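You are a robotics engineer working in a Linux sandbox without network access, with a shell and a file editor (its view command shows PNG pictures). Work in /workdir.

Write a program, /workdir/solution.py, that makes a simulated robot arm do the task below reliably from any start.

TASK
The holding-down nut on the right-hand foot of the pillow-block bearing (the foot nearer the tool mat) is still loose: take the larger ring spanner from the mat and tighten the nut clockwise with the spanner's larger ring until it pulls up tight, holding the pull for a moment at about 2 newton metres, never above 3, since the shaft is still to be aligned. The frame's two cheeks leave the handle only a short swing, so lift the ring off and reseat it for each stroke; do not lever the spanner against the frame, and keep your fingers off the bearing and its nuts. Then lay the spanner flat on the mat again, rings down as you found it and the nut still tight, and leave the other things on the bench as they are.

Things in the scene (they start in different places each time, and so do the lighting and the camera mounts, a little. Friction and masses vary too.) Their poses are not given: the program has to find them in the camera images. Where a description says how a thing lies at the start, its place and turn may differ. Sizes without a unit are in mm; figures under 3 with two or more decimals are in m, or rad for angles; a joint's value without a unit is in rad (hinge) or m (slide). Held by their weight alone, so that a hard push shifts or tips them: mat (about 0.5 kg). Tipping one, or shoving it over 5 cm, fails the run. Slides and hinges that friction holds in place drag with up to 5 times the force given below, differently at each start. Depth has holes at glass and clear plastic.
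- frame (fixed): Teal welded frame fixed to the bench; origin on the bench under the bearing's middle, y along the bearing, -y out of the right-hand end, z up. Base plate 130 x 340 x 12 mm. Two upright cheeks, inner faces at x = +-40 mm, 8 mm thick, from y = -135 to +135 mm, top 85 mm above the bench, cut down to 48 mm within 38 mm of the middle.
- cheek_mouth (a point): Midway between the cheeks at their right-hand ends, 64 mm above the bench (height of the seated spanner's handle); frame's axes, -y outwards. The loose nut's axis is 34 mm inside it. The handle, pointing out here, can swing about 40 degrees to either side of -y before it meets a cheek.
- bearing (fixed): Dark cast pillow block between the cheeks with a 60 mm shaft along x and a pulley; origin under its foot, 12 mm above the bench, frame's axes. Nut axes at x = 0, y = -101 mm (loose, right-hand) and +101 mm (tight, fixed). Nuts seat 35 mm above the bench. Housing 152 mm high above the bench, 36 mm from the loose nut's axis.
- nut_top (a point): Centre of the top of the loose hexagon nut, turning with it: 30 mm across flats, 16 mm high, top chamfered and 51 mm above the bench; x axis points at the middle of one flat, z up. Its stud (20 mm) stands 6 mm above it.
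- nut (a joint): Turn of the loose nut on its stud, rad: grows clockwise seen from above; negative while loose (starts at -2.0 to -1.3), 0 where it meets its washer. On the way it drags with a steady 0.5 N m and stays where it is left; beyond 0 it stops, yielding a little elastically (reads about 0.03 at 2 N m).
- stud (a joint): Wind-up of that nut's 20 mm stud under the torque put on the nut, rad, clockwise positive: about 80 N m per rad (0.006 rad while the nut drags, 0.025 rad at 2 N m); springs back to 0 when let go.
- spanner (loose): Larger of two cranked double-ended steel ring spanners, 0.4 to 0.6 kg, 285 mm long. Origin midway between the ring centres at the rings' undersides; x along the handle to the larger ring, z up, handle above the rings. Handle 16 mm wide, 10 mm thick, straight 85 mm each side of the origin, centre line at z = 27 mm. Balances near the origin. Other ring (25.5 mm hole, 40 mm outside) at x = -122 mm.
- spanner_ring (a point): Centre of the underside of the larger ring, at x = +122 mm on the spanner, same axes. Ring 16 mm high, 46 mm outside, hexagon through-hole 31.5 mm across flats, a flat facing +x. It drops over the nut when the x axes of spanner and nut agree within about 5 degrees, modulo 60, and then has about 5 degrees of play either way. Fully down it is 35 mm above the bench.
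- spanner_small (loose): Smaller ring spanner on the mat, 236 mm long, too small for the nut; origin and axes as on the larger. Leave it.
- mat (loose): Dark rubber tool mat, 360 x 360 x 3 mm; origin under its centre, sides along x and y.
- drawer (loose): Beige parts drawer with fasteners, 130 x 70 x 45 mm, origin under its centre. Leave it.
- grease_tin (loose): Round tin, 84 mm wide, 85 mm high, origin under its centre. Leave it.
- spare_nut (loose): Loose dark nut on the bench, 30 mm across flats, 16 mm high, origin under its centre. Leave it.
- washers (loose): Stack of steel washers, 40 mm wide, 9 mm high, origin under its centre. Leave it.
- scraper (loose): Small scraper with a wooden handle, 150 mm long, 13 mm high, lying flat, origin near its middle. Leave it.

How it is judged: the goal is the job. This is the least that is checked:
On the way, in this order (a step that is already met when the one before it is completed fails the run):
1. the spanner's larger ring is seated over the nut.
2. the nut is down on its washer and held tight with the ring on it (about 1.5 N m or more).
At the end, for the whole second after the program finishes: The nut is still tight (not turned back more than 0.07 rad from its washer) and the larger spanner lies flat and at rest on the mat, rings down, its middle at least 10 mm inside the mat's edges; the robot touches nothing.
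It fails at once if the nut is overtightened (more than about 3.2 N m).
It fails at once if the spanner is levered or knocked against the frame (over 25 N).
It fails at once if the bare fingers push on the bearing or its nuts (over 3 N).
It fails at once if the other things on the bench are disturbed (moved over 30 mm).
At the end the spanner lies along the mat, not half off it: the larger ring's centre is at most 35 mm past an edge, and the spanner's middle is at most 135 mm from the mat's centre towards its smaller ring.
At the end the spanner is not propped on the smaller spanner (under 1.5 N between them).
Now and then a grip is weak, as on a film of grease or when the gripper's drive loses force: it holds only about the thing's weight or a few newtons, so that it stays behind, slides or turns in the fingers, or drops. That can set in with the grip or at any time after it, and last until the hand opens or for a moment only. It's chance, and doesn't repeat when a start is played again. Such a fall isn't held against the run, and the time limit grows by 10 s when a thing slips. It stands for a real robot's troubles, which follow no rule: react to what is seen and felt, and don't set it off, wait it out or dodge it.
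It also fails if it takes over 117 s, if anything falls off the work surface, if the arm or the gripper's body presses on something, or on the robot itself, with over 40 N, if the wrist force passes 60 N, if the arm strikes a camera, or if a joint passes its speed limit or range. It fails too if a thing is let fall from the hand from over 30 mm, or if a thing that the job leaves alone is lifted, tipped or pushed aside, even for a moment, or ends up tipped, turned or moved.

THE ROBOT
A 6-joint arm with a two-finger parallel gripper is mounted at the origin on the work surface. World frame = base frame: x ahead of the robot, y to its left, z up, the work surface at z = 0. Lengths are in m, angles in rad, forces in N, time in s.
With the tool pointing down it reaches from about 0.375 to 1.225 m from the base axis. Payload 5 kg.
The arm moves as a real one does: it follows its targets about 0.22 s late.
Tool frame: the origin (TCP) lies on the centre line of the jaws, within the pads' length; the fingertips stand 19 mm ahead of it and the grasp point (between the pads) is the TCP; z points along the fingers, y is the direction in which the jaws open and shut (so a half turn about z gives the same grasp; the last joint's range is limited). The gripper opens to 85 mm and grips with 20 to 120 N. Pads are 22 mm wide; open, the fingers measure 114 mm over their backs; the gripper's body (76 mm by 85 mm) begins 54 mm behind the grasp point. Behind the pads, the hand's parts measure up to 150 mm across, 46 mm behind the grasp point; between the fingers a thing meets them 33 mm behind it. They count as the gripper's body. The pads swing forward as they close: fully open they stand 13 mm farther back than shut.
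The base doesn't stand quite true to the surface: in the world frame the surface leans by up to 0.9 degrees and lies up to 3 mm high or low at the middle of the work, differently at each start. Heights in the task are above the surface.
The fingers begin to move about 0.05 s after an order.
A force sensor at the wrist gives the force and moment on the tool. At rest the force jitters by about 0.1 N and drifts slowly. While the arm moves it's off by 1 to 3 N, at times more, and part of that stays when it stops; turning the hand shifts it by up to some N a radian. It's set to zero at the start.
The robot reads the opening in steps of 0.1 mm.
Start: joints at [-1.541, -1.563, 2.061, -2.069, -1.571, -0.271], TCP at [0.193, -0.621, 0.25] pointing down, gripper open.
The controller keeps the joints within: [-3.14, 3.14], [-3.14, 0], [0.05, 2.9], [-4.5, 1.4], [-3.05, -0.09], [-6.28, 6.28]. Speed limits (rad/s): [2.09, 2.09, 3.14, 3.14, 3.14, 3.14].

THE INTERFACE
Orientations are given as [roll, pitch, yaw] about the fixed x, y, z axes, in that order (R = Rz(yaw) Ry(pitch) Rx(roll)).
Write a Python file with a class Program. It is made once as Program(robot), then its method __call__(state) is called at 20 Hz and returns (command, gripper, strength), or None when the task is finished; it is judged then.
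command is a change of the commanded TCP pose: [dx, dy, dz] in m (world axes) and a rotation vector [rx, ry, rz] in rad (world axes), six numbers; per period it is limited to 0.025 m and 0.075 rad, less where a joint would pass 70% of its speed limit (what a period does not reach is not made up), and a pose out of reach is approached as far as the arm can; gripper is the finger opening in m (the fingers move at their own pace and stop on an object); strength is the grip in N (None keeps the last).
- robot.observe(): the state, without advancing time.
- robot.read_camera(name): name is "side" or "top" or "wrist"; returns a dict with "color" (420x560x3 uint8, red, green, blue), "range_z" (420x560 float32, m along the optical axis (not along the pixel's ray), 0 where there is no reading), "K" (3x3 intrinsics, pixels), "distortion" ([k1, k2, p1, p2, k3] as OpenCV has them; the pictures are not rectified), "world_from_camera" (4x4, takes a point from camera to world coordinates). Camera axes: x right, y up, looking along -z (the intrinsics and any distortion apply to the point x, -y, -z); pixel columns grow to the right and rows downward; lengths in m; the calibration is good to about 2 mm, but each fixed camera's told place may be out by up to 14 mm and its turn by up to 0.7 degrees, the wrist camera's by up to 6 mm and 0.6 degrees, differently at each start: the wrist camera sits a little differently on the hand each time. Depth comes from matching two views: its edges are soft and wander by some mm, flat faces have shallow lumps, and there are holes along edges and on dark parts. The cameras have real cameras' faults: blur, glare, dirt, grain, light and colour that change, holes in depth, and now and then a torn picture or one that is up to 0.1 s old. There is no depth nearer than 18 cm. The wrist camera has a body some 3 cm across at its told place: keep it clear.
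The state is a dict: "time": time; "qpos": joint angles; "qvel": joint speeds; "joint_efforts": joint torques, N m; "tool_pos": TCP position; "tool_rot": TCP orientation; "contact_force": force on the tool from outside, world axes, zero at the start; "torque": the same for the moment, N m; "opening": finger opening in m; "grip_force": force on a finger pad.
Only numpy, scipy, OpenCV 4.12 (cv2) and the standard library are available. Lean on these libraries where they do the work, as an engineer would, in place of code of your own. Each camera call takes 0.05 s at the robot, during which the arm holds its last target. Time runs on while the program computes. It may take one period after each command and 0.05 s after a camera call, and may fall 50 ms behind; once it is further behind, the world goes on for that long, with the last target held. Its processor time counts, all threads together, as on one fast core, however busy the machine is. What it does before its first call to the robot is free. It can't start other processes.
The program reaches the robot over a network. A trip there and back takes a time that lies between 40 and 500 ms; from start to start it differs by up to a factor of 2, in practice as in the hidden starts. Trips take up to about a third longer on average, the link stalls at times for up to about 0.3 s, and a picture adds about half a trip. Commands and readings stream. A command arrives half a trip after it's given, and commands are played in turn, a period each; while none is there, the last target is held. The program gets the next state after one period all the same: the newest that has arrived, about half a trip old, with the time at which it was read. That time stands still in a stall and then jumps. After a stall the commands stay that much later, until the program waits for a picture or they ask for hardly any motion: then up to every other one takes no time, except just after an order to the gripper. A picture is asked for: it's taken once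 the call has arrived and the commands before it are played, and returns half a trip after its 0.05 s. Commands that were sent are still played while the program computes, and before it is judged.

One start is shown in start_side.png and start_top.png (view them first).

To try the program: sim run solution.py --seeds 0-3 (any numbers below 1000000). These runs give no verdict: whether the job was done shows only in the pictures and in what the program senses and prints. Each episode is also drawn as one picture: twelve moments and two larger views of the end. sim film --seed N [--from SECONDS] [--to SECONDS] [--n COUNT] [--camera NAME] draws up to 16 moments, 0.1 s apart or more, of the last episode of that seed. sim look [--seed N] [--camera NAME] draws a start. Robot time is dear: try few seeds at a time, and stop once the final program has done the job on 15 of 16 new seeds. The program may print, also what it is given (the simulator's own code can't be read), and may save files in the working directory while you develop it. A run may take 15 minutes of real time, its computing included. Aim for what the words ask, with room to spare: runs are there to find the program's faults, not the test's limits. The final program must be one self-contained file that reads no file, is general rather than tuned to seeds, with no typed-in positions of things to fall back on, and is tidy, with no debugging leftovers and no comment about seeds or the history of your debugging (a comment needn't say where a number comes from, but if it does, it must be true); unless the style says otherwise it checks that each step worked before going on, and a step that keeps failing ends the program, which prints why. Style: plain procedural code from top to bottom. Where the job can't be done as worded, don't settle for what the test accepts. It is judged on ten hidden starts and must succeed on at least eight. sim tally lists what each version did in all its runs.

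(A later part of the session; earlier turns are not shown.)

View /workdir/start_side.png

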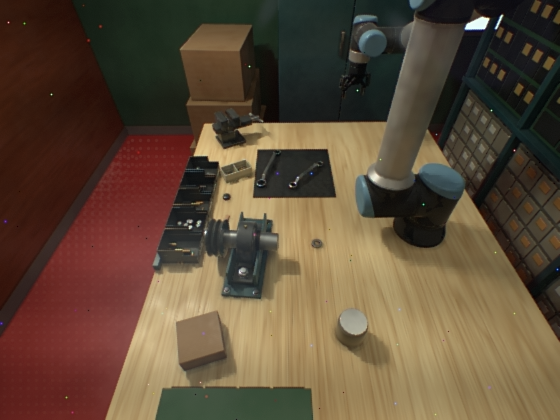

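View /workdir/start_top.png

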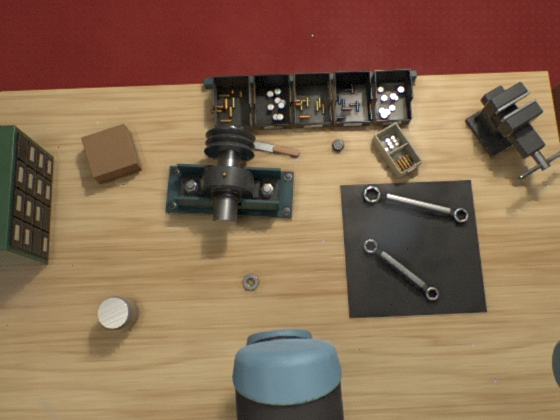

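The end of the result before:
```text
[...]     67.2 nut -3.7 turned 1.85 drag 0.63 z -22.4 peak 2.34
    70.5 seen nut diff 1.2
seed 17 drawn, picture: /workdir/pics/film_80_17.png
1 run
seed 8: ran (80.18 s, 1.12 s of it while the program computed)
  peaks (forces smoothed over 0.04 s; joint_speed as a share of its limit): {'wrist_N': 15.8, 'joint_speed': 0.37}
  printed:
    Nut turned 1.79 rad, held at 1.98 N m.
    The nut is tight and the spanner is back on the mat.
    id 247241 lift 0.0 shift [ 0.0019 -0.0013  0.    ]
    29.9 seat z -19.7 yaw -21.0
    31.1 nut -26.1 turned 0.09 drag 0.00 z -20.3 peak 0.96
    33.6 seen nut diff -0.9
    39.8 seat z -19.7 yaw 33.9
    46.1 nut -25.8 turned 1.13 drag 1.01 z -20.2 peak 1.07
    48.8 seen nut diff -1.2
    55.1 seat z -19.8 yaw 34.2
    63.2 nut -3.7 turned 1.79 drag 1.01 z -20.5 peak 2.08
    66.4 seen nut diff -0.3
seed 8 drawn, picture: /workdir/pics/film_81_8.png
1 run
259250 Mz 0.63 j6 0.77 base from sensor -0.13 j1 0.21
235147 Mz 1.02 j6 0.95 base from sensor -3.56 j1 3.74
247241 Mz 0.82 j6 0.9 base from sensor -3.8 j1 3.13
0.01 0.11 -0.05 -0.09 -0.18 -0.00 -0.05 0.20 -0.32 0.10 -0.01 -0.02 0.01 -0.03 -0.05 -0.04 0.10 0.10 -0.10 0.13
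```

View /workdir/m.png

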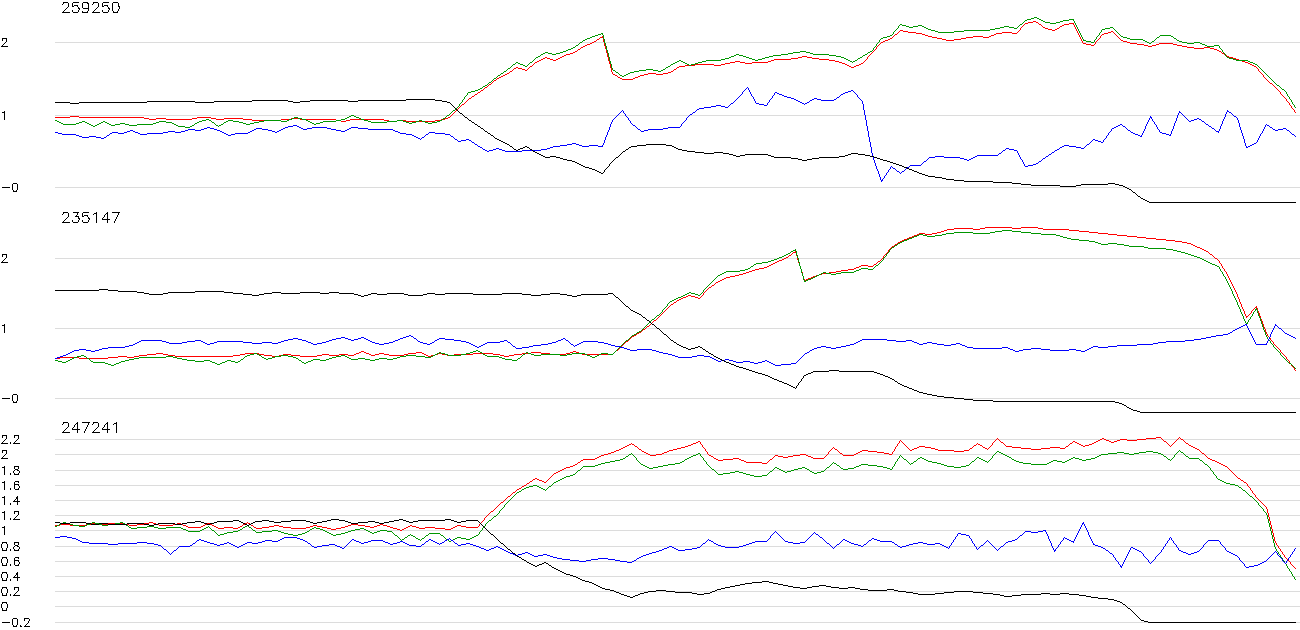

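```bash
cd /workdir && cat solution.py && cat dbg_tail.py && cat plot.py mk.sh
```

```bash
cd /workdir && cat data/r259250.txt; python3 plot.py data/r259250.pkl 15 30; sim tally
```

```text
"""Tighten the pillow block's loose nut with the larger ring spanner, then lay the spanner back.

The steps are generators that yield one command per control period; job() at the bottom runs them
in order. "Hand axes" are x along the spanner towards its larger ring, y to the left and z up.
"""
import math
from types import SimpleNamespace

import cv2
import numpy as np
from scipy import ndimage, optimize
from scipy.spatial import cKDTree
from scipy.spatial.transform import Rotation

PERIOD = 0.05
TOOL_FROM_HAND = np.diag([1.0, -1.0, -1.0])
UP = np.array([0.0, 0.0, 1.0])
SIXTH = math.pi / 3

# The parts (m).
MAT_HALF = 0.18
MAT_THICKNESS = 0.003
NUT_FROM_MIDDLE = 0.101
STUD_TOP = 0.057
SEAT = 0.035
RING_X = 0.122
HANDLE_TOP = 0.032

# The handle is gripped ahead of its middle, so that the wrist camera looks into the ring.
RING_IN_HAND = np.array([0.082, 0.0, -0.029])
JAWS_OPEN = 0.036
FIRM, GENTLE = 120.0, 20.0
CARRY_HEIGHT = 0.064            # ring's underside above the bench, clear of the stud
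SWING = math.radians(36)        # the handle meets a cheek at about 40 degrees

# How the ring and the soft pads give under load.
PLAY = 0.11                     # rad from the middle of the play until the ring drives the nut
MOST_WIND_UP = 0.35             # rad past a stopped nut; much further and the ring skips a corner
TURN_STIFFNESS = 16.0           # N m per rad of the hand about the nut
PRESS_STIFFNESS = 3000.0        # N per m at the ring
SAG = 0.015                     # rad that the tail sags in the pads
ROLL_PER_TORQUE = 0.035         # rad that the crank rolls the handle in the pads per N m
SENSOR_LEVER = 0.33             # N m read at the wrist per N of level force on the ring

PRESS = 8.0                     # N on the ring during a stroke, or it climbs off the nut
PRESS_TWIST = 0.05              # rad that the handle pitches in the pads under that push
TIGHT = 2.05                    # N m
MOST_TORQUE = 2.6
SURELY_LOOSE = 1.15             # rad; the nut starts at least 1.3 from its washer


class Failure(Exception):
    """The job cannot go on."""


class Slip(Exception):
    """The spanner is no longer held as it was gripped."""


# ---------------------------------------------------------------- geometry

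def rot_z(angle):
    c, s = math.cos(angle), math.sin(angle)
    return np.array([[c, -s, 0.0], [s, c, 0.0], [0.0, 0.0, 1.0]])


def turn(rotvec):
    return Rotation.from_rotvec(rotvec).as_matrix()


def heading(angle):
    return rot_z(angle)[:, 0]


def nearest(angle, to, period=2 * math.pi):
    """The angle, give or take whole periods, that lies nearest to another."""
    return to + (angle - to + period / 2) % period - period / 2


def local_xy(points, origin, yaw):
    """Coordinates of points along and across a heading."""
    return ((points[..., :2] - origin[:2]) @ rot_z(yaw)[:2, :2]).T


def level(plane, points):
    """Height of the plane z = a x + b y + c under points."""
    return points[..., :2] @ plane[:2] + plane[2]


def above(plane, point, height):
    return np.r_[point[:2], level(plane, point) + height]


def fit_plane(points, bands):
    """The dominant, nearly level plane, fitted to the points in ever narrower bands."""
    rows = np.c_[points[:, :2], np.ones(len(points))]
    plane = np.array([0.0, 0.0, np.median(points[:, 2])])
    for band in bands:
        near = abs(rows @ plane - points[:, 2]) < band
        plane = np.linalg.lstsq(rows[near], points[near, 2], rcond=None)[0]
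    return plane


def grid(half, cell):
    n = int(half / cell)
    return np.meshgrid(*[np.arange(-n, n + 1) * cell] * 2)


def hexagon(apothem, angle, count):
    """Points along a hexagon's flats, and their outward normals."""
    facing = np.repeat(angle + np.arange(6) * SIXTH, count)
    normals = np.c_[np.cos(facing), np.sin(facing)]
    along = np.tile(np.linspace(-0.5, 0.5, count), 6)[:, None]
    return apothem * (normals + along * normals[:, ::-1] * [-1, 1]), normals


# ---------------------------------------------------------------- pictures

def project(pic, points):
    """Pixels of world points."""
    pose = pic["world_from_camera"]
    local = (points.reshape(-1, 3) - pose[:3, 3]) @ pose[:3, :3] * [1, -1, -1]
    pixels, _ = cv2.projectPoints(local, np.zeros(3), np.zeros(3), pic["K"],
                                  np.array(pic["distortion"]))
    return pixels.reshape(points.shape[:-1] + (2,)).astype(np.float32)


def cloud(pic):
    """World points of the pixels that have depth, and their colours."""
    v, u = np.nonzero(pic["range_z"] > 0)
    rays = cv2.undistortPoints(np.c_[u, v].astype(np.float32)[:, None], pic["K"],
                               np.array(pic["distortion"]))[:, 0]
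    local = np.c_[rays[:, 0], -rays[:, 1], -np.ones(len(u))] * pic["range_z"][v, u, None]
    pose = pic["world_from_camera"]
    return local @ pose[:3, :3].T + pose[:3, 3], pic["color"][v, u].astype(float)


def bench_plane(points, bands=(0.01, 0.005, 0.002, 0.0015)):
    return fit_plane(points[abs(points[:, 2]) < 0.04][::9], bands)


def raster(points, values, centre, half, cell):
    """Map of the mean value in each cell around centre (0 where empty), and the filled cells."""
    n = 2 * int(half / cell) + 1
    ij = np.round((points[:, :2] - centre[:2]) / cell).astype(int) + n // 2
    inside = ((ij >= 0) & (ij < n)).all(1)
    index = ij[inside, 1] * n + ij[inside, 0]
    count = np.bincount(index, minlength=n * n).reshape(n, n)
    total = np.bincount(index, values[inside], n * n).reshape(n, n)
    return (total / np.maximum(count, 1)).astype(np.float32), count > 0


def match(layers, centre, size, cell, angles, within=np.inf):
    """Best common placing of templates on maps around centre: (score up to 1, place, angle)."""
    gx, gy = grid(size, cell)
    n = len(layers[0][0])
    allowed = (np.hypot(*np.indices((n, n)) - n // 2) * cell < within).astype(np.uint8)
    best = (-np.inf, None, None)
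    for angle in angles:
        c, s = math.cos(angle), math.sin(angle)
        scores = 0
        for image, template in layers:
            kernel = template(c * gx + s * gy, c * gy - s * gx).astype(np.float32)
            scores += cv2.filter2D(image, -1, kernel / abs(kernel).sum() / len(layers),
                                   borderType=cv2.BORDER_CONSTANT)
        _, score, _, at = cv2.minMaxLoc(scores, allowed)
        if score > best[0]:
            best = (score, centre[:2] + (np.array(at) - n // 2) * cell, angle)
    return best


def fan(middle, half_degrees, step_degrees):
    return middle + np.radians(np.arange(-half_degrees, half_degrees + 1e-6, step_degrees))


def log_colour(pic):
    return np.log(pic["color"].astype(np.float32) + 20)


def edge_directions(pic):
    """Gradients of brightness or hue, scaled so that faint and strong edges count alike."""
    logs = cv2.GaussianBlur(log_colour(pic), (0, 0), 0.8)
    brightness = np.array(np.gradient(logs.mean(2)))
    hue = np.array(np.gradient(cv2.GaussianBlur(logs[..., 0] - logs[..., 2], (0, 0), 0.8)))
    gy, gx = np.where(np.hypot(*hue) > np.hypot(*brightness), hue, brightness)
    size = np.hypot(gx, gy) + 0.025
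    return gx / size, gy / size


def edge_response(pic, edges, points, normals, shifts=np.zeros((1, 1, 2), np.float32)):
    """Edge strength across and along a projected level outline, a row for each pixel shift."""
    pixels = project(pic, points)
    tangent = project(pic, points + 0.001 * np.cross(normals, UP)) - pixels
    tx, ty = (tangent / np.linalg.norm(tangent, axis=1)[:, None]).T
    gx, gy = (cv2.remap(g, pixels + shifts, None, cv2.INTER_LINEAR) for g in edges)
    return abs(gx * ty - gy * tx), abs(gx * tx + gy * ty)


# ---------------------------------------------------------------- finding things

def mat_template(x, y):
    out = np.maximum(abs(x), abs(y)) - MAT_HALF
    return (out < 0) - 2.0 * ((out > 0) & (out < 0.025))


def frame_template(x, y):
    """Middling height over the two feet, but not over the housing or around the frame."""
    body = (abs(x) < 0.135) & (abs(y) < 0.048)
    around = (abs(x) > 0.07) & (abs(x) < 0.18) & (abs(y) < 0.085) & ~body
    return 2.0 * (body & (abs(x) > 0.065)) - (body & (abs(x) < 0.04)) - around


def plate_template(x, y):
    out = np.maximum(-x - 0.069, abs(y) - 0.065)
    return -np.sign(out) * ((abs(out) < 0.008) & (x < -0.035))


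def cheek_template(x, y):
    return (abs(abs(y) - 0.044) < 0.004) & (x > -0.034) & (x < 0.06)


def nut_template(x, y):
    r = np.hypot(x, y)
    return 1.0 * (r < 0.015) - ((r > 0.018) & (r < 0.023))


def spanner_template(x, y):
    out = np.minimum.reduce([np.maximum(abs(x) - 0.1, abs(y) - 0.008),
                             abs(np.hypot(x - RING_X, y) - 0.0198) - 0.0035,
                             abs(np.hypot(x + RING_X, y) - 0.0167) - 0.0035])
    return (out < 0) - 0.8 * ((out > 0.002) & (out < 0.007))


def find_mat(points, colours, height, centre, half, cell, angles):
    """The dark square on the warm-coloured bench: (score, centre, yaw)."""
    flat = abs(height) < 0.012
    warmth = 2 * colours[flat, 0] - colours[flat, 2]
    dark = np.where(warmth < np.percentile(warmth, [3, 75]) @ [0.45, 0.55], 1.0, -1.0)
    image, _ = raster(points[flat], dark, centre, half, cell)
    return match([(image, mat_template)], centre, 0.29, cell, angles)


def find_layout(pic):
    """Rough places of the mat and the loose nut in the top picture, or None."""
    points, colours = cloud(pic)
    height = points[:, 2] - level(bench_plane(points, (0.03, 0.015, 0.008)), points)
    centre = np.median(points[abs(height) < 0.012], axis=0)
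    mat_score, mat, mat_yaw = find_mat(points, colours, height, centre, 0.7, 0.008, fan(0, 45, 3))
    kept = (height > -0.03) & (height < 0.18)
    middling = np.where(abs(height[kept] - 0.063) < 0.035, 1.0, -1.0)
    image, _ = raster(points[kept], middling, centre, 0.7, 0.008)
    score, frame, axis = match([(image, frame_template)], centre, 0.21, 0.008, fan(0, 90, 4))
    if min(mat_score, score) < 0.4:
        return None
    if heading(axis)[:2] @ (frame - mat) < 0:
        axis += math.pi
    return SimpleNamespace(mat=mat, mat_yaw=mat_yaw, axis=axis,
                           stud=frame - NUT_FROM_MIDDLE * heading(axis)[:2])


def find_frame_end(pic, stud, axis):
    """The stud's top, the frame's axis (pointing inwards) and the bench from above, or None."""
    points, _ = cloud(pic)
    bench = bench_plane(points)
    height = points[:, 2] - level(bench, points)
    layers = []
    for low, high, other, template in ((0.006, 0.03, -1.0, plate_template),
                                       (0.075, 0.095, 0.0, cheek_template),
                                       (0.043, 0.065, -1.0, nut_template)):
        values = np.where((height > low) & (height < high), 1.0, other)
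        layers.append((raster(points, values, stud, 0.11, 0.0015)[0], template))
    score, stud, axis = match(layers, stud, 0.096, 0.0015, fan(axis, 10, 0.5))
    return (above(bench, stud, STUD_TOP), axis, bench) if score > 0.62 else None


def find_stud(pic, guess):
    """Centre of the dark rim of the stud's top, or None."""
    cell = 0.0002
    gx, gy = grid(0.022, cell)
    pixels = project(pic, guess + np.dstack([gx, gy, 0 * gx]))
    patch = cv2.remap(log_colour(pic).mean(2), pixels, None, cv2.INTER_CUBIC)
    dark_line = cv2.GaussianBlur(patch, (0, 0), 4) - cv2.GaussianBlur(patch, (0, 0), 1.5)
    rim = np.exp(-((np.hypot(*grid(0.012, cell)) - 0.010) / 0.0003) ** 2).astype(np.float32)
    scores = cv2.matchTemplate(np.tanh(dark_line / 0.03), rim / rim.sum(), cv2.TM_CCORR)
    if scores.max() < 0.55:
        return None
    row, column = ndimage.center_of_mass(np.maximum(scores - 0.8 * scores.max(), 0))
    return guess + cell * np.array([column - len(scores) // 2, row - len(scores) // 2, 0])


def find_nut(pic, guess):
    """The stud's top and how well a flat fits facing each whole degree from 0 to 59, or None."""
    stud = find_stud(pic, guess)
    if stud is None:
        return None
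    edges = edge_directions(pic)
    # Each flat may show anywhere on its chamfer, lighter or darker than the washer behind it.
    apothems = np.linspace(0.0141, 0.0153, 5)[:, None, None]
    scores = []
    for angle in np.radians(np.arange(60)):
        outline, normals = (np.pad(a, ((0, 0), (0, 1))) for a in hexagon(1.0, angle, 20))
        points = stud - 0.008 * UP + (apothems * outline).reshape(-1, 3)
        across, along = edge_response(pic, edges, points, np.tile(normals, (len(apothems), 1)))
        scores.append((across - 2 * along).reshape(len(apothems), 6, -1).mean(2).max(0).mean())
    return stud, ndimage.gaussian_filter1d(scores, 2, mode="wrap")


def raised_map(points, height, centre, half, cell):
    """+1 on narrow things that stand above their surroundings, -1 elsewhere, 0 where unseen."""
    image, seen = raster(points, height, centre, half, cell)
    gap, index = ndimage.distance_transform_edt(~seen, return_indices=True)
    window = np.ones((int(0.03 / cell) | 1,) * 2, np.uint8)
    rise = cv2.morphologyEx(image[tuple(index)], cv2.MORPH_TOPHAT, window)
    return (np.clip((rise - 0.009) / 0.004, -1, 1) * (gap * cell < 0.0035)).astype(np.float32)


def find_spanner(points, centre, within, least_score, yaw=None):
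    """The larger spanner's middle (on top of the handle), yaw and pitch, or None.

    Its middle lies within a distance of centre. Given a yaw, it points roughly that way.
    """
    height = points[:, 2] - level(bench_plane(points), points)
    points, height = points[height > -0.01], height[height > -0.01]

    image = raised_map(points, height, centre, within + 0.15, 0.003)
    angles = fan(0, 90, 3) if yaw is None else fan(yaw, 60, 3)
    _, centre, rough = match([(image, spanner_template)], centre, 0.153, 0.003, angles, within)
    image = raised_map(points, height, centre, 0.16, 0.0015)
    angles = fan(rough, 2, 1)
    if yaw is None:
        angles = np.r_[angles, angles + math.pi]
    score, centre, yaw = match([(image, spanner_template)], centre, 0.153, 0.0015, angles, 0.015)

    along, across = local_xy(points, centre, yaw)
    crest = (abs(along) < 0.075) & (abs(across) < 0.004)
    if score < least_score or crest.sum() < 50:
        return None
    top, slope = optimize.least_squares(
        lambda line: line[0] + line[1] * along[crest] - points[crest, 2],
        [np.median(points[crest, 2]), 0.0], loss="soft_l1", f_scale=0.0005).x
    handle = ((abs(along) < 0.075) & (abs(across) < 0.014)
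              & (abs(points[:, 2] - top - slope * along) < 0.004))
    skew, side = np.polyfit(along[handle], across[handle], 1)
    return SimpleNamespace(middle=np.r_[centre, top] + side * rot_z(yaw)[:, 1],
                           yaw=yaw + skew, pitch=-math.atan(slope))


def ring_outline():
    """The larger ring's edges as seen from above: the hole's two chamfered rims and the outside."""
    around = np.radians(np.arange(-147, 148, 3))
    radial = np.c_[np.cos(around), np.sin(around)]
< truncated lines 352-710 >
...(arm, ring, yaw, pitch, point=arm.ring, speed=speed, spin=0.9,
                            alarm=alarm if attempt < 3 else None)):
            return
        yield from check_ring(arm)


def let_go(arm):
    arm.pinch, arm.opening, arm.grip = None, JAWS_OPEN, GENTLE
    for _ in range(60):
        yield from tick(arm)
        if arm.state["opening"] > JAWS_OPEN - 0.004:
            return
    raise Failure("the fingers do not open")


def set_down(arm, scene):
    """After a slip: lower whatever is still in the fingers until it rests, and let go."""
    arm.pinch, arm.grip = None, GENTLE
    arm.parted = arm.state["tool_pos"], nearest(arm.state["tool_rot"][2], arm.yaw)
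    yield from settle(arm)
    if arm.opening == 0.0 and arm.state["opening"] > 0.005:
        arm.parted = arm.tcp, arm.yaw
        near_frame = np.linalg.norm((arm.tcp - scene.stud)[:2]) < 0.125
        floor = level(scene.bench, arm.tcp) + (0.058 if near_frame else 0.034)
        if np.linalg.norm((arm.tcp - arm.gripped_at)[:2]) < 0.01:
            floor = arm.gripped_at[2] + 0.001
        zero = yield from rest_wrench(arm)
        for height, lead in ((floor + 0.015, 0.008), (floor, 0.003)):
            if (yield from lower(arm, zero, arm.tcp[2] - height, 6.0, lead)) > 6.0:
                break
    yield from let_go(arm)


def near_nut(arm, scene):
    return np.linalg.norm((ring_at(arm) - scene.stud)[:2]) < 0.06


def doorstep(scene):
    """Where the ring passes, just outside the cheeks, on its way in and out."""
    return above(scene.bench, scene.stud - 0.08 * heading(scene.axis), CARRY_HEIGHT)


# ---------------------------------------------------------------- tightening

def see_nut(arm, scene, nut):
    """The nut's angle as seen through the lifted ring; the reckoned one if it shows poorly."""
    found = yield from look(arm, lambda pic: find_nut(pic, scene.stud))
    if found is None or found[1].max() - np.median(found[1]) < 0.12:
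        return nut.angle
    return nearest(math.radians(found[1].argmax()), nut.angle, SIXTH)


def seat_ring(arm, scene, nut):
    """Lower the ring over the nut and press it down. Returns the wrench it hung free with."""
    up = arm.lean[:, 2]
    for nudge in np.radians([0, 0, 5, -5, 10, -10]):
        facing = nearest(nut.angle + nudge, scene.axis + SWING + 0.05 - SIXTH / 2, SIXTH)
        yaw = min(facing, scene.axis + SWING)
        if not near_nut(arm, scene):
            yield from carry(arm, doorstep(scene), yaw, scene.tail_lift, 0.2)
        over = scene.stud + (CARRY_HEIGHT - STUD_TOP) * up
        yield from carry(arm, over, yaw, scene.tail_lift, 0.1)
        yield from check_ring(arm)
        yield from move(arm, scene.stud + 0.001 * up, point=arm.ring)
        if abs(arm.ring[1]) > 0.0025:
            raise Slip("the handle sits rolled in the fingers")
        zero = yield from rest_wrench(arm)

        push = yield from lower(arm, zero, 0.035, force=PRESS, lead=0.004)
        if push < PRESS:
            raise Slip("the ring does not press on its seat")
        touch = arm.state["tool_pos"][2] + push / PRESS_STIFFNESS - arm.tcp[2]
        if ring_at(arm)[2] + touch < scene.stud[2] - STUD_TOP + SEAT + 0.006:
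            # Pressing by a turn of the hand, rather than by going lower, keeps the spanner level.
            yield from move(arm, arm.tcp + touch * up, twist=[0.0, SAG + PRESS_TWIST, 0.0])
            nut.angle = facing
            return zero
        print("The ring caught on top of the nut; trying again.")
        yield from move(arm, over, point=arm.ring, speed=0.04)
        nut.angle = yield from see_nut(arm, scene, nut)
    raise Failure("the ring will not go over the nut")


def nut_torque(arm, load):
    """Clockwise torque on the nut. The sideways force is read from its steadier moment."""
    return load[5] - arm.ring[0] * load[3] / SENSOR_LEVER


def stroke(arm, scene, nut, zero):
    """Turn clockwise until the nut is held tight, the swing is used up or the ring lets go."""
    centre, first_yaw = ring_at(arm), arm.yaw
    give = np.zeros(3)
    torque = peak = 0.0
    held = []
    deadline = arm.state["time"] + 30
    while arm.state["time"] < deadline:
        load = wrench(arm) - zero
        now = nut_torque(arm, load)
        torque += 0.4 * (now - torque)
        peak = max(peak, torque)
        yaw = nearest(arm.state["tool_rot"][2], arm.yaw)

        # The nut follows the ring while it drags; a higher torque means that it has stopped.
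        drag = np.median(nut.drags) if len(nut.drags) >= 8 else np.inf
        if max(0.25, 0.75 * peak) < torque < drag + 0.25:
            angle = yaw + PLAY + torque / TURN_STIFFNESS
            nut.turned, nut.angle = nut.turned + nut.angle - angle, angle
            if first_yaw - yaw > 0.3 and nut.turned < SURELY_LOOSE:
                nut.drags.append(torque)

        goal = float(np.clip(drag + 0.45, TIGHT, MOST_TORQUE))
        wound_up = yaw < nut.angle - MOST_WIND_UP + 0.02
        held = held + [torque] if wound_up or torque > goal - (0.2 if held else 0.1) else []
        if len(held) >= 24 and min(held[-24:]) > goal - 0.35:
            if nut.turned < SURELY_LOOSE - 0.3:
                raise Failure("the spanner is blocked before the nut can be down")
            nut.tight = True
            print(f"Nut turned {nut.turned:.2f} rad, held at {np.mean(held[-24:]):.2f} N m.")
            return
        if len(held) >= 50 or (peak > 0.45 and torque < 0.35 * peak):
            print("The ring is not driving the nut; reseating it.")
            return
        if not held and yaw < scene.axis - SWING + 0.008:
            return

        # The target leads the hand by no more than would raise the torque to the goal, so late
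        # readings cannot overtighten the nut. It may hurry while the washer is out of reach.
        if nut.turned < SURELY_LOOSE - 0.15:
            goal = min(goal + 0.7, MOST_TORQUE + 0.15)
        lead = (goal - max(now, torque)) / TURN_STIFFNESS + 0.005
        target = max(yaw - lead, scene.axis - SWING, nut.angle - MOST_WIND_UP)
        arm.yaw -= np.clip(arm.yaw - target, 0.0, 0.02)
        if held and lead < 0:
            arm.yaw += 0.0005

        # Keep the ring pressed down, upright, and free of pull along the handle.
        pull = -(load[4] + arm.ring[0] * load[2]) / SENSOR_LEVER
        give += np.clip([5e-6 * pull, 0.0, 2e-5 * (load[2] - PRESS)], -1e-4, 1e-4)
        if abs(give).max() > 0.006:
            raise Slip("the spanner yields in the fingers")
        arm.twist[0] += 0.15 * (ROLL_PER_TORQUE * torque - arm.twist[0])
        yield from tick(arm, centre + hand_axes(arm) @ (give - arm.ring))
    raise Failure("the nut does not turn")


def lift_off(arm, scene, nut):
    """Ease back into the ring's play, lift it clear of the stud and see how the nut stands."""
    yaw = max(nut.angle - 0.04, arm.yaw)
    yield from move(arm, ring_at(arm), yaw, twist=[0.0, SAG, 0.0], point=arm.ring, spin=0.4)
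    yield from move(arm, scene.stud + (CARRY_HEIGHT - STUD_TOP) * arm.lean[:, 2],
                    point=arm.ring, speed=0.045)
    yield from check_ring(arm)
    angle = yield from see_nut(arm, scene, nut)
    if abs(angle - nut.angle) > 0.12:
        print("The nut does not stand where the stroke should have left it.")
        nut.angle, nut.tight = angle, False


def tighten(arm, scene, nut):
    while not nut.tight:
        if nut.strokes >= 7:
            raise Failure("the nut does not pull up tight")
        nut.strokes += 1
        zero = yield from seat_ring(arm, scene, nut)
        yield from stroke(arm, scene, nut, zero)
        yield from lift_off(arm, scene, nut)


# ---------------------------------------------------------------- putting it back

def lay_down(arm, scene):
    if near_nut(arm, scene):
        yield from carry(arm, doorstep(scene), arm.yaw, arm.pitch, 0.1)
    ring = above(scene.mat_top, scene.rest + RING_X * heading(scene.rest_yaw)[:2], 0.0)
    yield from carry(arm, ring + (CARRY_HEIGHT - MAT_THICKNESS) * UP, scene.rest_yaw, 0.0, 0.2)
    yield from carry(arm, ring + 0.006 * UP, scene.rest_yaw, 0.0, 0.07)
    yield from check_ring(arm)
    zero = yield from rest_wrench(arm)
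    yield from lower(arm, zero, 0.012, force=3.0, lead=0.0008)
    yield from move(arm, np.r_[arm.tcp[:2], arm.state["tool_pos"][2]], twist=np.zeros(3))
    arm.parted = arm.tcp, arm.yaw
    yield from let_go(arm)


def lies_on_mat(scene, spanner):
    height = spanner.middle[2] - level(scene.mat_top, spanner.middle)
    tilt = spanner.pitch + scene.mat_top[:2] @ heading(spanner.yaw)[:2]
    return (abs(height - HANDLE_TOP) < 0.006 and abs(tilt) < 0.035
            and mat_margin(scene, spanner.middle, spanner.yaw) > 0.0
            and np.linalg.norm(spanner.middle[:2] - scene.rest) < 0.025)


# ---------------------------------------------------------------- the job

def job(arm):
    scene = yield from survey_bench(arm)
    nut = yield from survey_nut(arm, scene)
    spanner = yield from survey_mat(arm, scene)
    for _ in range(5):
        try:
            yield from pick_up(arm, scene, spanner)
            yield from tighten(arm, scene, nut)
            yield from lay_down(arm, scene)
        except Slip as slip:
            print(f"Slip at {arm.state['time']:.1f} s: {slip}.")
            yield from set_down(arm, scene)
        spanner = yield from survey_spanner(arm, scene)
        if nut.tight and lies_on_mat(scene, spanner):
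            print("The nut is tight and the spanner is back on the mat.")
            return
    raise Failure("the spanner keeps getting away")


class Program:
    def __init__(self, robot):
        self.robot = robot
        self.steps = None

    def __call__(self, state):
        try:
            if self.steps is None:
                self.steps = job(new_arm(self.robot, state))
                return next(self.steps)
            return self.steps.send(state)
        except StopIteration:
            return None
        except Failure as failure:
            print(f"Stopped: {failure}.")
            return None

# ---- development wrapper
import pickle, traceback
np.set_printoptions(precision=4,suppress=True,linewidth=170)
DB=dict(w=[],log=[],pics=[],tag='',arm=None,ev=[])
def _note(*a):
    t=DB['arm'].state['time'] if DB['arm'] else 0
    DB['ev'].append('%.1f '%t+' '.join(str(x) for x in a))
def _tagged(name):
    f=globals()[name]
    def g(*a,**k):
        old=DB['tag'];DB['tag']=name;DB['arm']=a[0];DB['t0']=a[0].state['time'];_note('>',name)
        if len(a)>1 and hasattr(a[1],'stud'):DB['scene']=a[1]
        if name=='stroke':DB['nut']=a[2];_note('seat z %.1f yaw %.1f'%((ring_at(a[0])-a[1].stud)[2]*1e3,math.degrees(a[0].yaw-a[1].axis)))
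        try:return (yield from f(*a,**k))
        finally:
            DB['tag']=old
            if name=='stroke':n=a[2];_note('nut %.1f turned %.2f drag %.2f'%(math.degrees(n.angle-a[1].axis),n.turned,np.median(n.drags) if n.drags else 0),'z %.1f'%((ring_at(a[0])-a[1].stud)[2]*1e3),'peak %.2f'%max([nut_torque(a[0],w-a[3]) for t,w in DB['w'] if t>=DB['t0']]+[0]))
    globals()[name]=g
for _n in 'survey_bench survey_nut survey_mat survey_spanner pick_up carry set_down seat_ring stroke lift_off lay_down'.split():_tagged(_n)
_match=match
def match(*a):
    r=_match(*a);_note('match',a[0][0][1].__name__,'%.2f'%r[0],r[1],'%.1f'%math.degrees(r[2]));return r
_fr=find_ring;_min=optimize.minimize
def find_ring(pic,guess,axes):
    sc=[]
    def m(*a,**k):r=_min(*a,**k);sc.append(-r.fun);return r
    optimize.minimize=m;r=_fr(pic,guess,axes);optimize.minimize=_min
    _note('ring %.2f'%sc[0],None if r is None else ((r-DB['arm'].tcp)@axes*1e3).round(1));DB['pics'][-1][1]['ring']=(guess,axes,r);return r
_fs=find_spanner
def find_spanner(*a):r=_fs(*a);_note('spanner',r);return r
_sn=see_nut
def see_nut(arm,sc,nut):
    a=yield from _sn(arm,sc,nut);_note('seen nut diff %.1f'%math.degrees(a-nut.angle));return a
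class _R:
    def __init__(s,r):s.r=r
    def read_camera(s,n):
        c=s.r.read_camera(n);DB['pics'].append(('%s %.0f'%(DB['tag'],DB['arm'].state['time']),c));return c
_P=Program
INJECT=None
class Program(_P):
    def __init__(s,r):super().__init__(_R(r))
    def __call__(s,st):
        try:out=super().__call__(st)
        except Exception:print(traceback.format_exc());out=None
        a=DB['arm'];DB['w'].append((st['time'],wrench(a)));DB['log'].append((st,a.tcp,a.yaw,DB['tag']))
        if out is not None and INJECT: out=INJECT(st,out)
        if out is None or DB['tag']!=DB.get('ptag') and any('set_down' in e for e in DB['ev']) and DB['tag']=='pick_up':
            DB['saved']=1;k=int(abs(DB['pics'][0][1]['world_from_camera'][0,3]*1e6));sc=DB.get('scene')
            if out is None:print('id',k,'lift',getattr(sc,'tail_lift',None),'shift',a.camera_shift)
            for e in DB['ev']:
                if out is None and ('seat z' in e or ' nut ' in e):print(e)
            pickle.dump(dict(log=DB['log'],pics=DB['pics'],scene=sc,shift=a.camera_shift),open('data/r%d.pkl'%k,'wb'));open('data/r%d.txt'%k,'w').write('\n'.join(DB['ev'])+'\n')
        DB['ptag']=DB['tag']
        return out
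import pickle,sys,cv2,numpy as np
from scipy.spatial.transform import Rotation
def plot(t,series,tags,W=1800,H=210):
    out=[]
    for name,ys in series:
        im=np.full((H,W,3),255,np.uint8);ys=np.atleast_2d(ys);lo,hi=ys.min(),ys.max()+1e-9
        X=(t-t[0])/(t[-1]-t[0])*(W-60)+55;Y=lambda y:H-8-(y-lo)/(hi-lo)*(H-25)
        stp=10**np.floor(np.log10((hi-lo)/2.5));stp*=2 if (hi-lo)/stp>12 else 1
        for v in np.arange(np.ceil(lo/stp),hi/stp)*stp:
            cv2.line(im,(55,int(Y(v))),(W,int(Y(v))),(220,220,220));cv2.putText(im,'%.3g'%v,(0,int(Y(v))+4),0,.4,(0,0,0))
        for i in range(1,len(t)):
            if tags[i]!=tags[i-1]:
                cv2.line(im,(int(X[i]),0),(int(X[i]),H),(190,190,190))
                if not out: cv2.putText(im,'%s %.0f'%(tags[i],t[i]),(int(X[i]),25+12*(i%5)),0,.4,(0,0,0))
        for y,c in zip(ys,[(0,0,255),(0,150,0),(255,0,0),(0,0,0)]): cv2.polylines(im,[np.c_[X,Y(y)].astype(np.int32)],False,c)
        cv2.putText(im,name,(60,12),0,.5,(0,0,0));out.append(im)
    cv2.imwrite('m.png',np.vstack(out))
if __name__=='__main__':
    d=pickle.load(open(sys.argv[1],'rb'));t0,t1=map(float,sys.argv[2:4]);L=[l for l in d['log'] if t0<=l[0]['time']<=t1]
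    S=[l[0] for l in L];t=np.array([s['time'] for s in S]);R=Rotation.from_euler('xyz',[s['tool_rot'] for s in S]).as_matrix()@np.diag([1,-1,-1])
    F=np.einsum('nji,nj->in',R,[s['contact_force'] for s in S]);M=np.einsum('nji,nj->in',R,[s['torque'] for s in S])
    plot(t,[('F',F),('M',M),('tau',[M[2]-.083*F[1],M[2]-.083*M[0]/.3]),('z',[[s['tool_pos'][2]*1e3 for s in S],[l[1][2]*1e3 for l in L]]),('yaw',np.degrees([[s['tool_rot'][2] for s in S],[l[2] for l in L]])),('open',[s['opening']*1e3 for s in S]),('grip',[s['grip_force'] for s in S])],[l[3] for l in L])
mk () 
{ 
    cat solution.py dbg_tail.py > inj.py;
    sed "s/PLAN_HERE/$1/" inj_tail.py >> inj.py
}
```

```text
0.0 > survey_bench
0.0 match mat_template 0.91 [ 0.484  -0.3365] 0.0
0.0 match frame_template 0.77 [0.612  0.1755] -90.0
0.5 > survey_nut
4.2 match plate_template 0.90 [0.594 0.058] 90.0
10.2 > survey_mat
13.8 match spanner_template 0.83 [ 0.448  -0.3095] 75.0
13.8 match spanner_template 0.92 [ 0.4495 -0.3065] 74.0
13.8 spanner namespace(middle=array([ 0.4496, -0.3066,  0.0404]), yaw=np.float64(1.295277629439132), pitch=0.0019239328889099731)
13.8 match mat_template 0.86 [ 0.476  -0.3525] 0.0
13.8 > pick_up
15.9 ring 0.75 [ 82.5  -0.8 -72.5]
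18.2 ring 0.70 [ 81.6  -0.6 -31.6]
18.7 > set_down
19.3 > survey_spanner
21.5 match spanner_template 0.87 [ 0.4505 -0.3063] 74.2
21.5 match spanner_template 0.87 [ 0.4505 -0.3078] 74.2
21.5 spanner namespace(middle=array([ 0.4502, -0.3077,  0.0405]), yaw=np.float64(1.3038306098694317), pitch=0.009018285120211623)
22.0 > pick_up
24.0 ring 0.74 [ 83.3  -1.4 -71.6]
26.2 ring 0.71 [ 81.7  -1.3 -31.4]
28.6 ring 0.69 [ 82.1  -0.1 -32.4]
28.9 > seat_ring
28.9 > carry
30.4 > carry
31.8 ring 0.68 [ 83.    0.5 -29. ]
32.9 ring 0.71 [ 83.    0.6 -28.7]
37.0 > stroke
37.0 seat z -19.1 yaw 32.0
41.5 nut -26.3 turned 1.02 drag 0.93 z -21.3 peak 0.97
41.5 > lift_off
43.4 ring 0.75 [ 83.    0.4 -30.3]
44.3 seen nut diff -0.7
44.3 > seat_ring
44.3 > carry
46.7 ring 0.72 [ 83.2   0.5 -28.9]
50.9 > stroke
50.9 seat z -19.3 yaw 33.7
59.4 nut -4.3 turned 1.68 drag 0.93 z -22.2 peak 2.19
59.4 > lift_off
62.0 ring 0.72 [ 82.9   0.7 -29.1]
62.8 seen nut diff 0.3
62.8 > lay_down
62.8 > carry
64.0 > carry
66.0 > carry
67.6 ring 0.79 [ 82.6   0.2 -32.8]
71.4 > survey_spanner
73.6 match spanner_template 0.87 [ 0.3966 -0.3536] 74.2
73.6 match spanner_template 0.85 [ 0.3981 -0.3536] 75.2
73.6 spanner namespace(middle=array([ 0.3969, -0.3532,  0.0408]), yaw=np.float64(1.3065634995619584), pitch=0.001643182890548058)
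versions 1-6: 39 runs
version 7, dbg.py: 6 runs, on seeds 4-9; peak wrist force 18 N, highest fall 0 mm, largest shift of a thing to be left alone 0 mm
version 8, dbg.py: 3 runs, on seeds 0,26-27; peak wrist force 18 N, highest fall 0 mm, largest shift of a thing to be left alone 0 mm
version 9, inj.py: 4 runs, on seeds 2-5; peak wrist force 62 N, highest fall 10 mm, largest shift of a thing to be left alone 35 mm
version 10, inj.py: 3 runs, on seeds 2-3,5; peak wrist force 34 N, highest fall 10 mm, largest shift of a thing to be left alone 6 mm
version 11, inj.py: 5 runs, on seeds 10-14; peak wrist force 17 N, highest fall 42 mm, largest shift of a thing to be left alone 0 mm
version 12, inj.py: 4 runs, on seeds 0,13,15-16; peak wrist force 17 N, highest fall 42 mm, largest shift of a thing to be left alone 0 mm
version 13, inj.py: 2 runs, on seeds 15-16; peak wrist force 17 N, highest fall 0 mm, largest shift of a thing to be left alone 0 mm
version 14, inj.py: 2 runs, on seeds 16-17; peak wrist force 17 N, highest fall 0 mm, largest shift of a thing to be left alone 0 mm
version 15, solution.py: 8 runs, on seeds 100-107; peak wrist force 32 N, highest fall 0 mm, largest shift of a thing to be left alone 0 mm
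version 16, dbg.py: 1 runs, on seeds 105; peak wrist force 18 N, highest fall 0 mm, largest shift of a thing to be left alone 0 mm
version 17, ex4.py: 1 runs, on seeds 105; peak wrist force 19 N, highest fall 0 mm, largest shift of a thing to be left alone 0 mm
version 18, dbg.py: 3 runs, on seeds 8,17,105; peak wrist force 46 N, highest fall 0 mm, largest shift of a thing to be left alone 0 mm
The program as it stands hasn't run.
```

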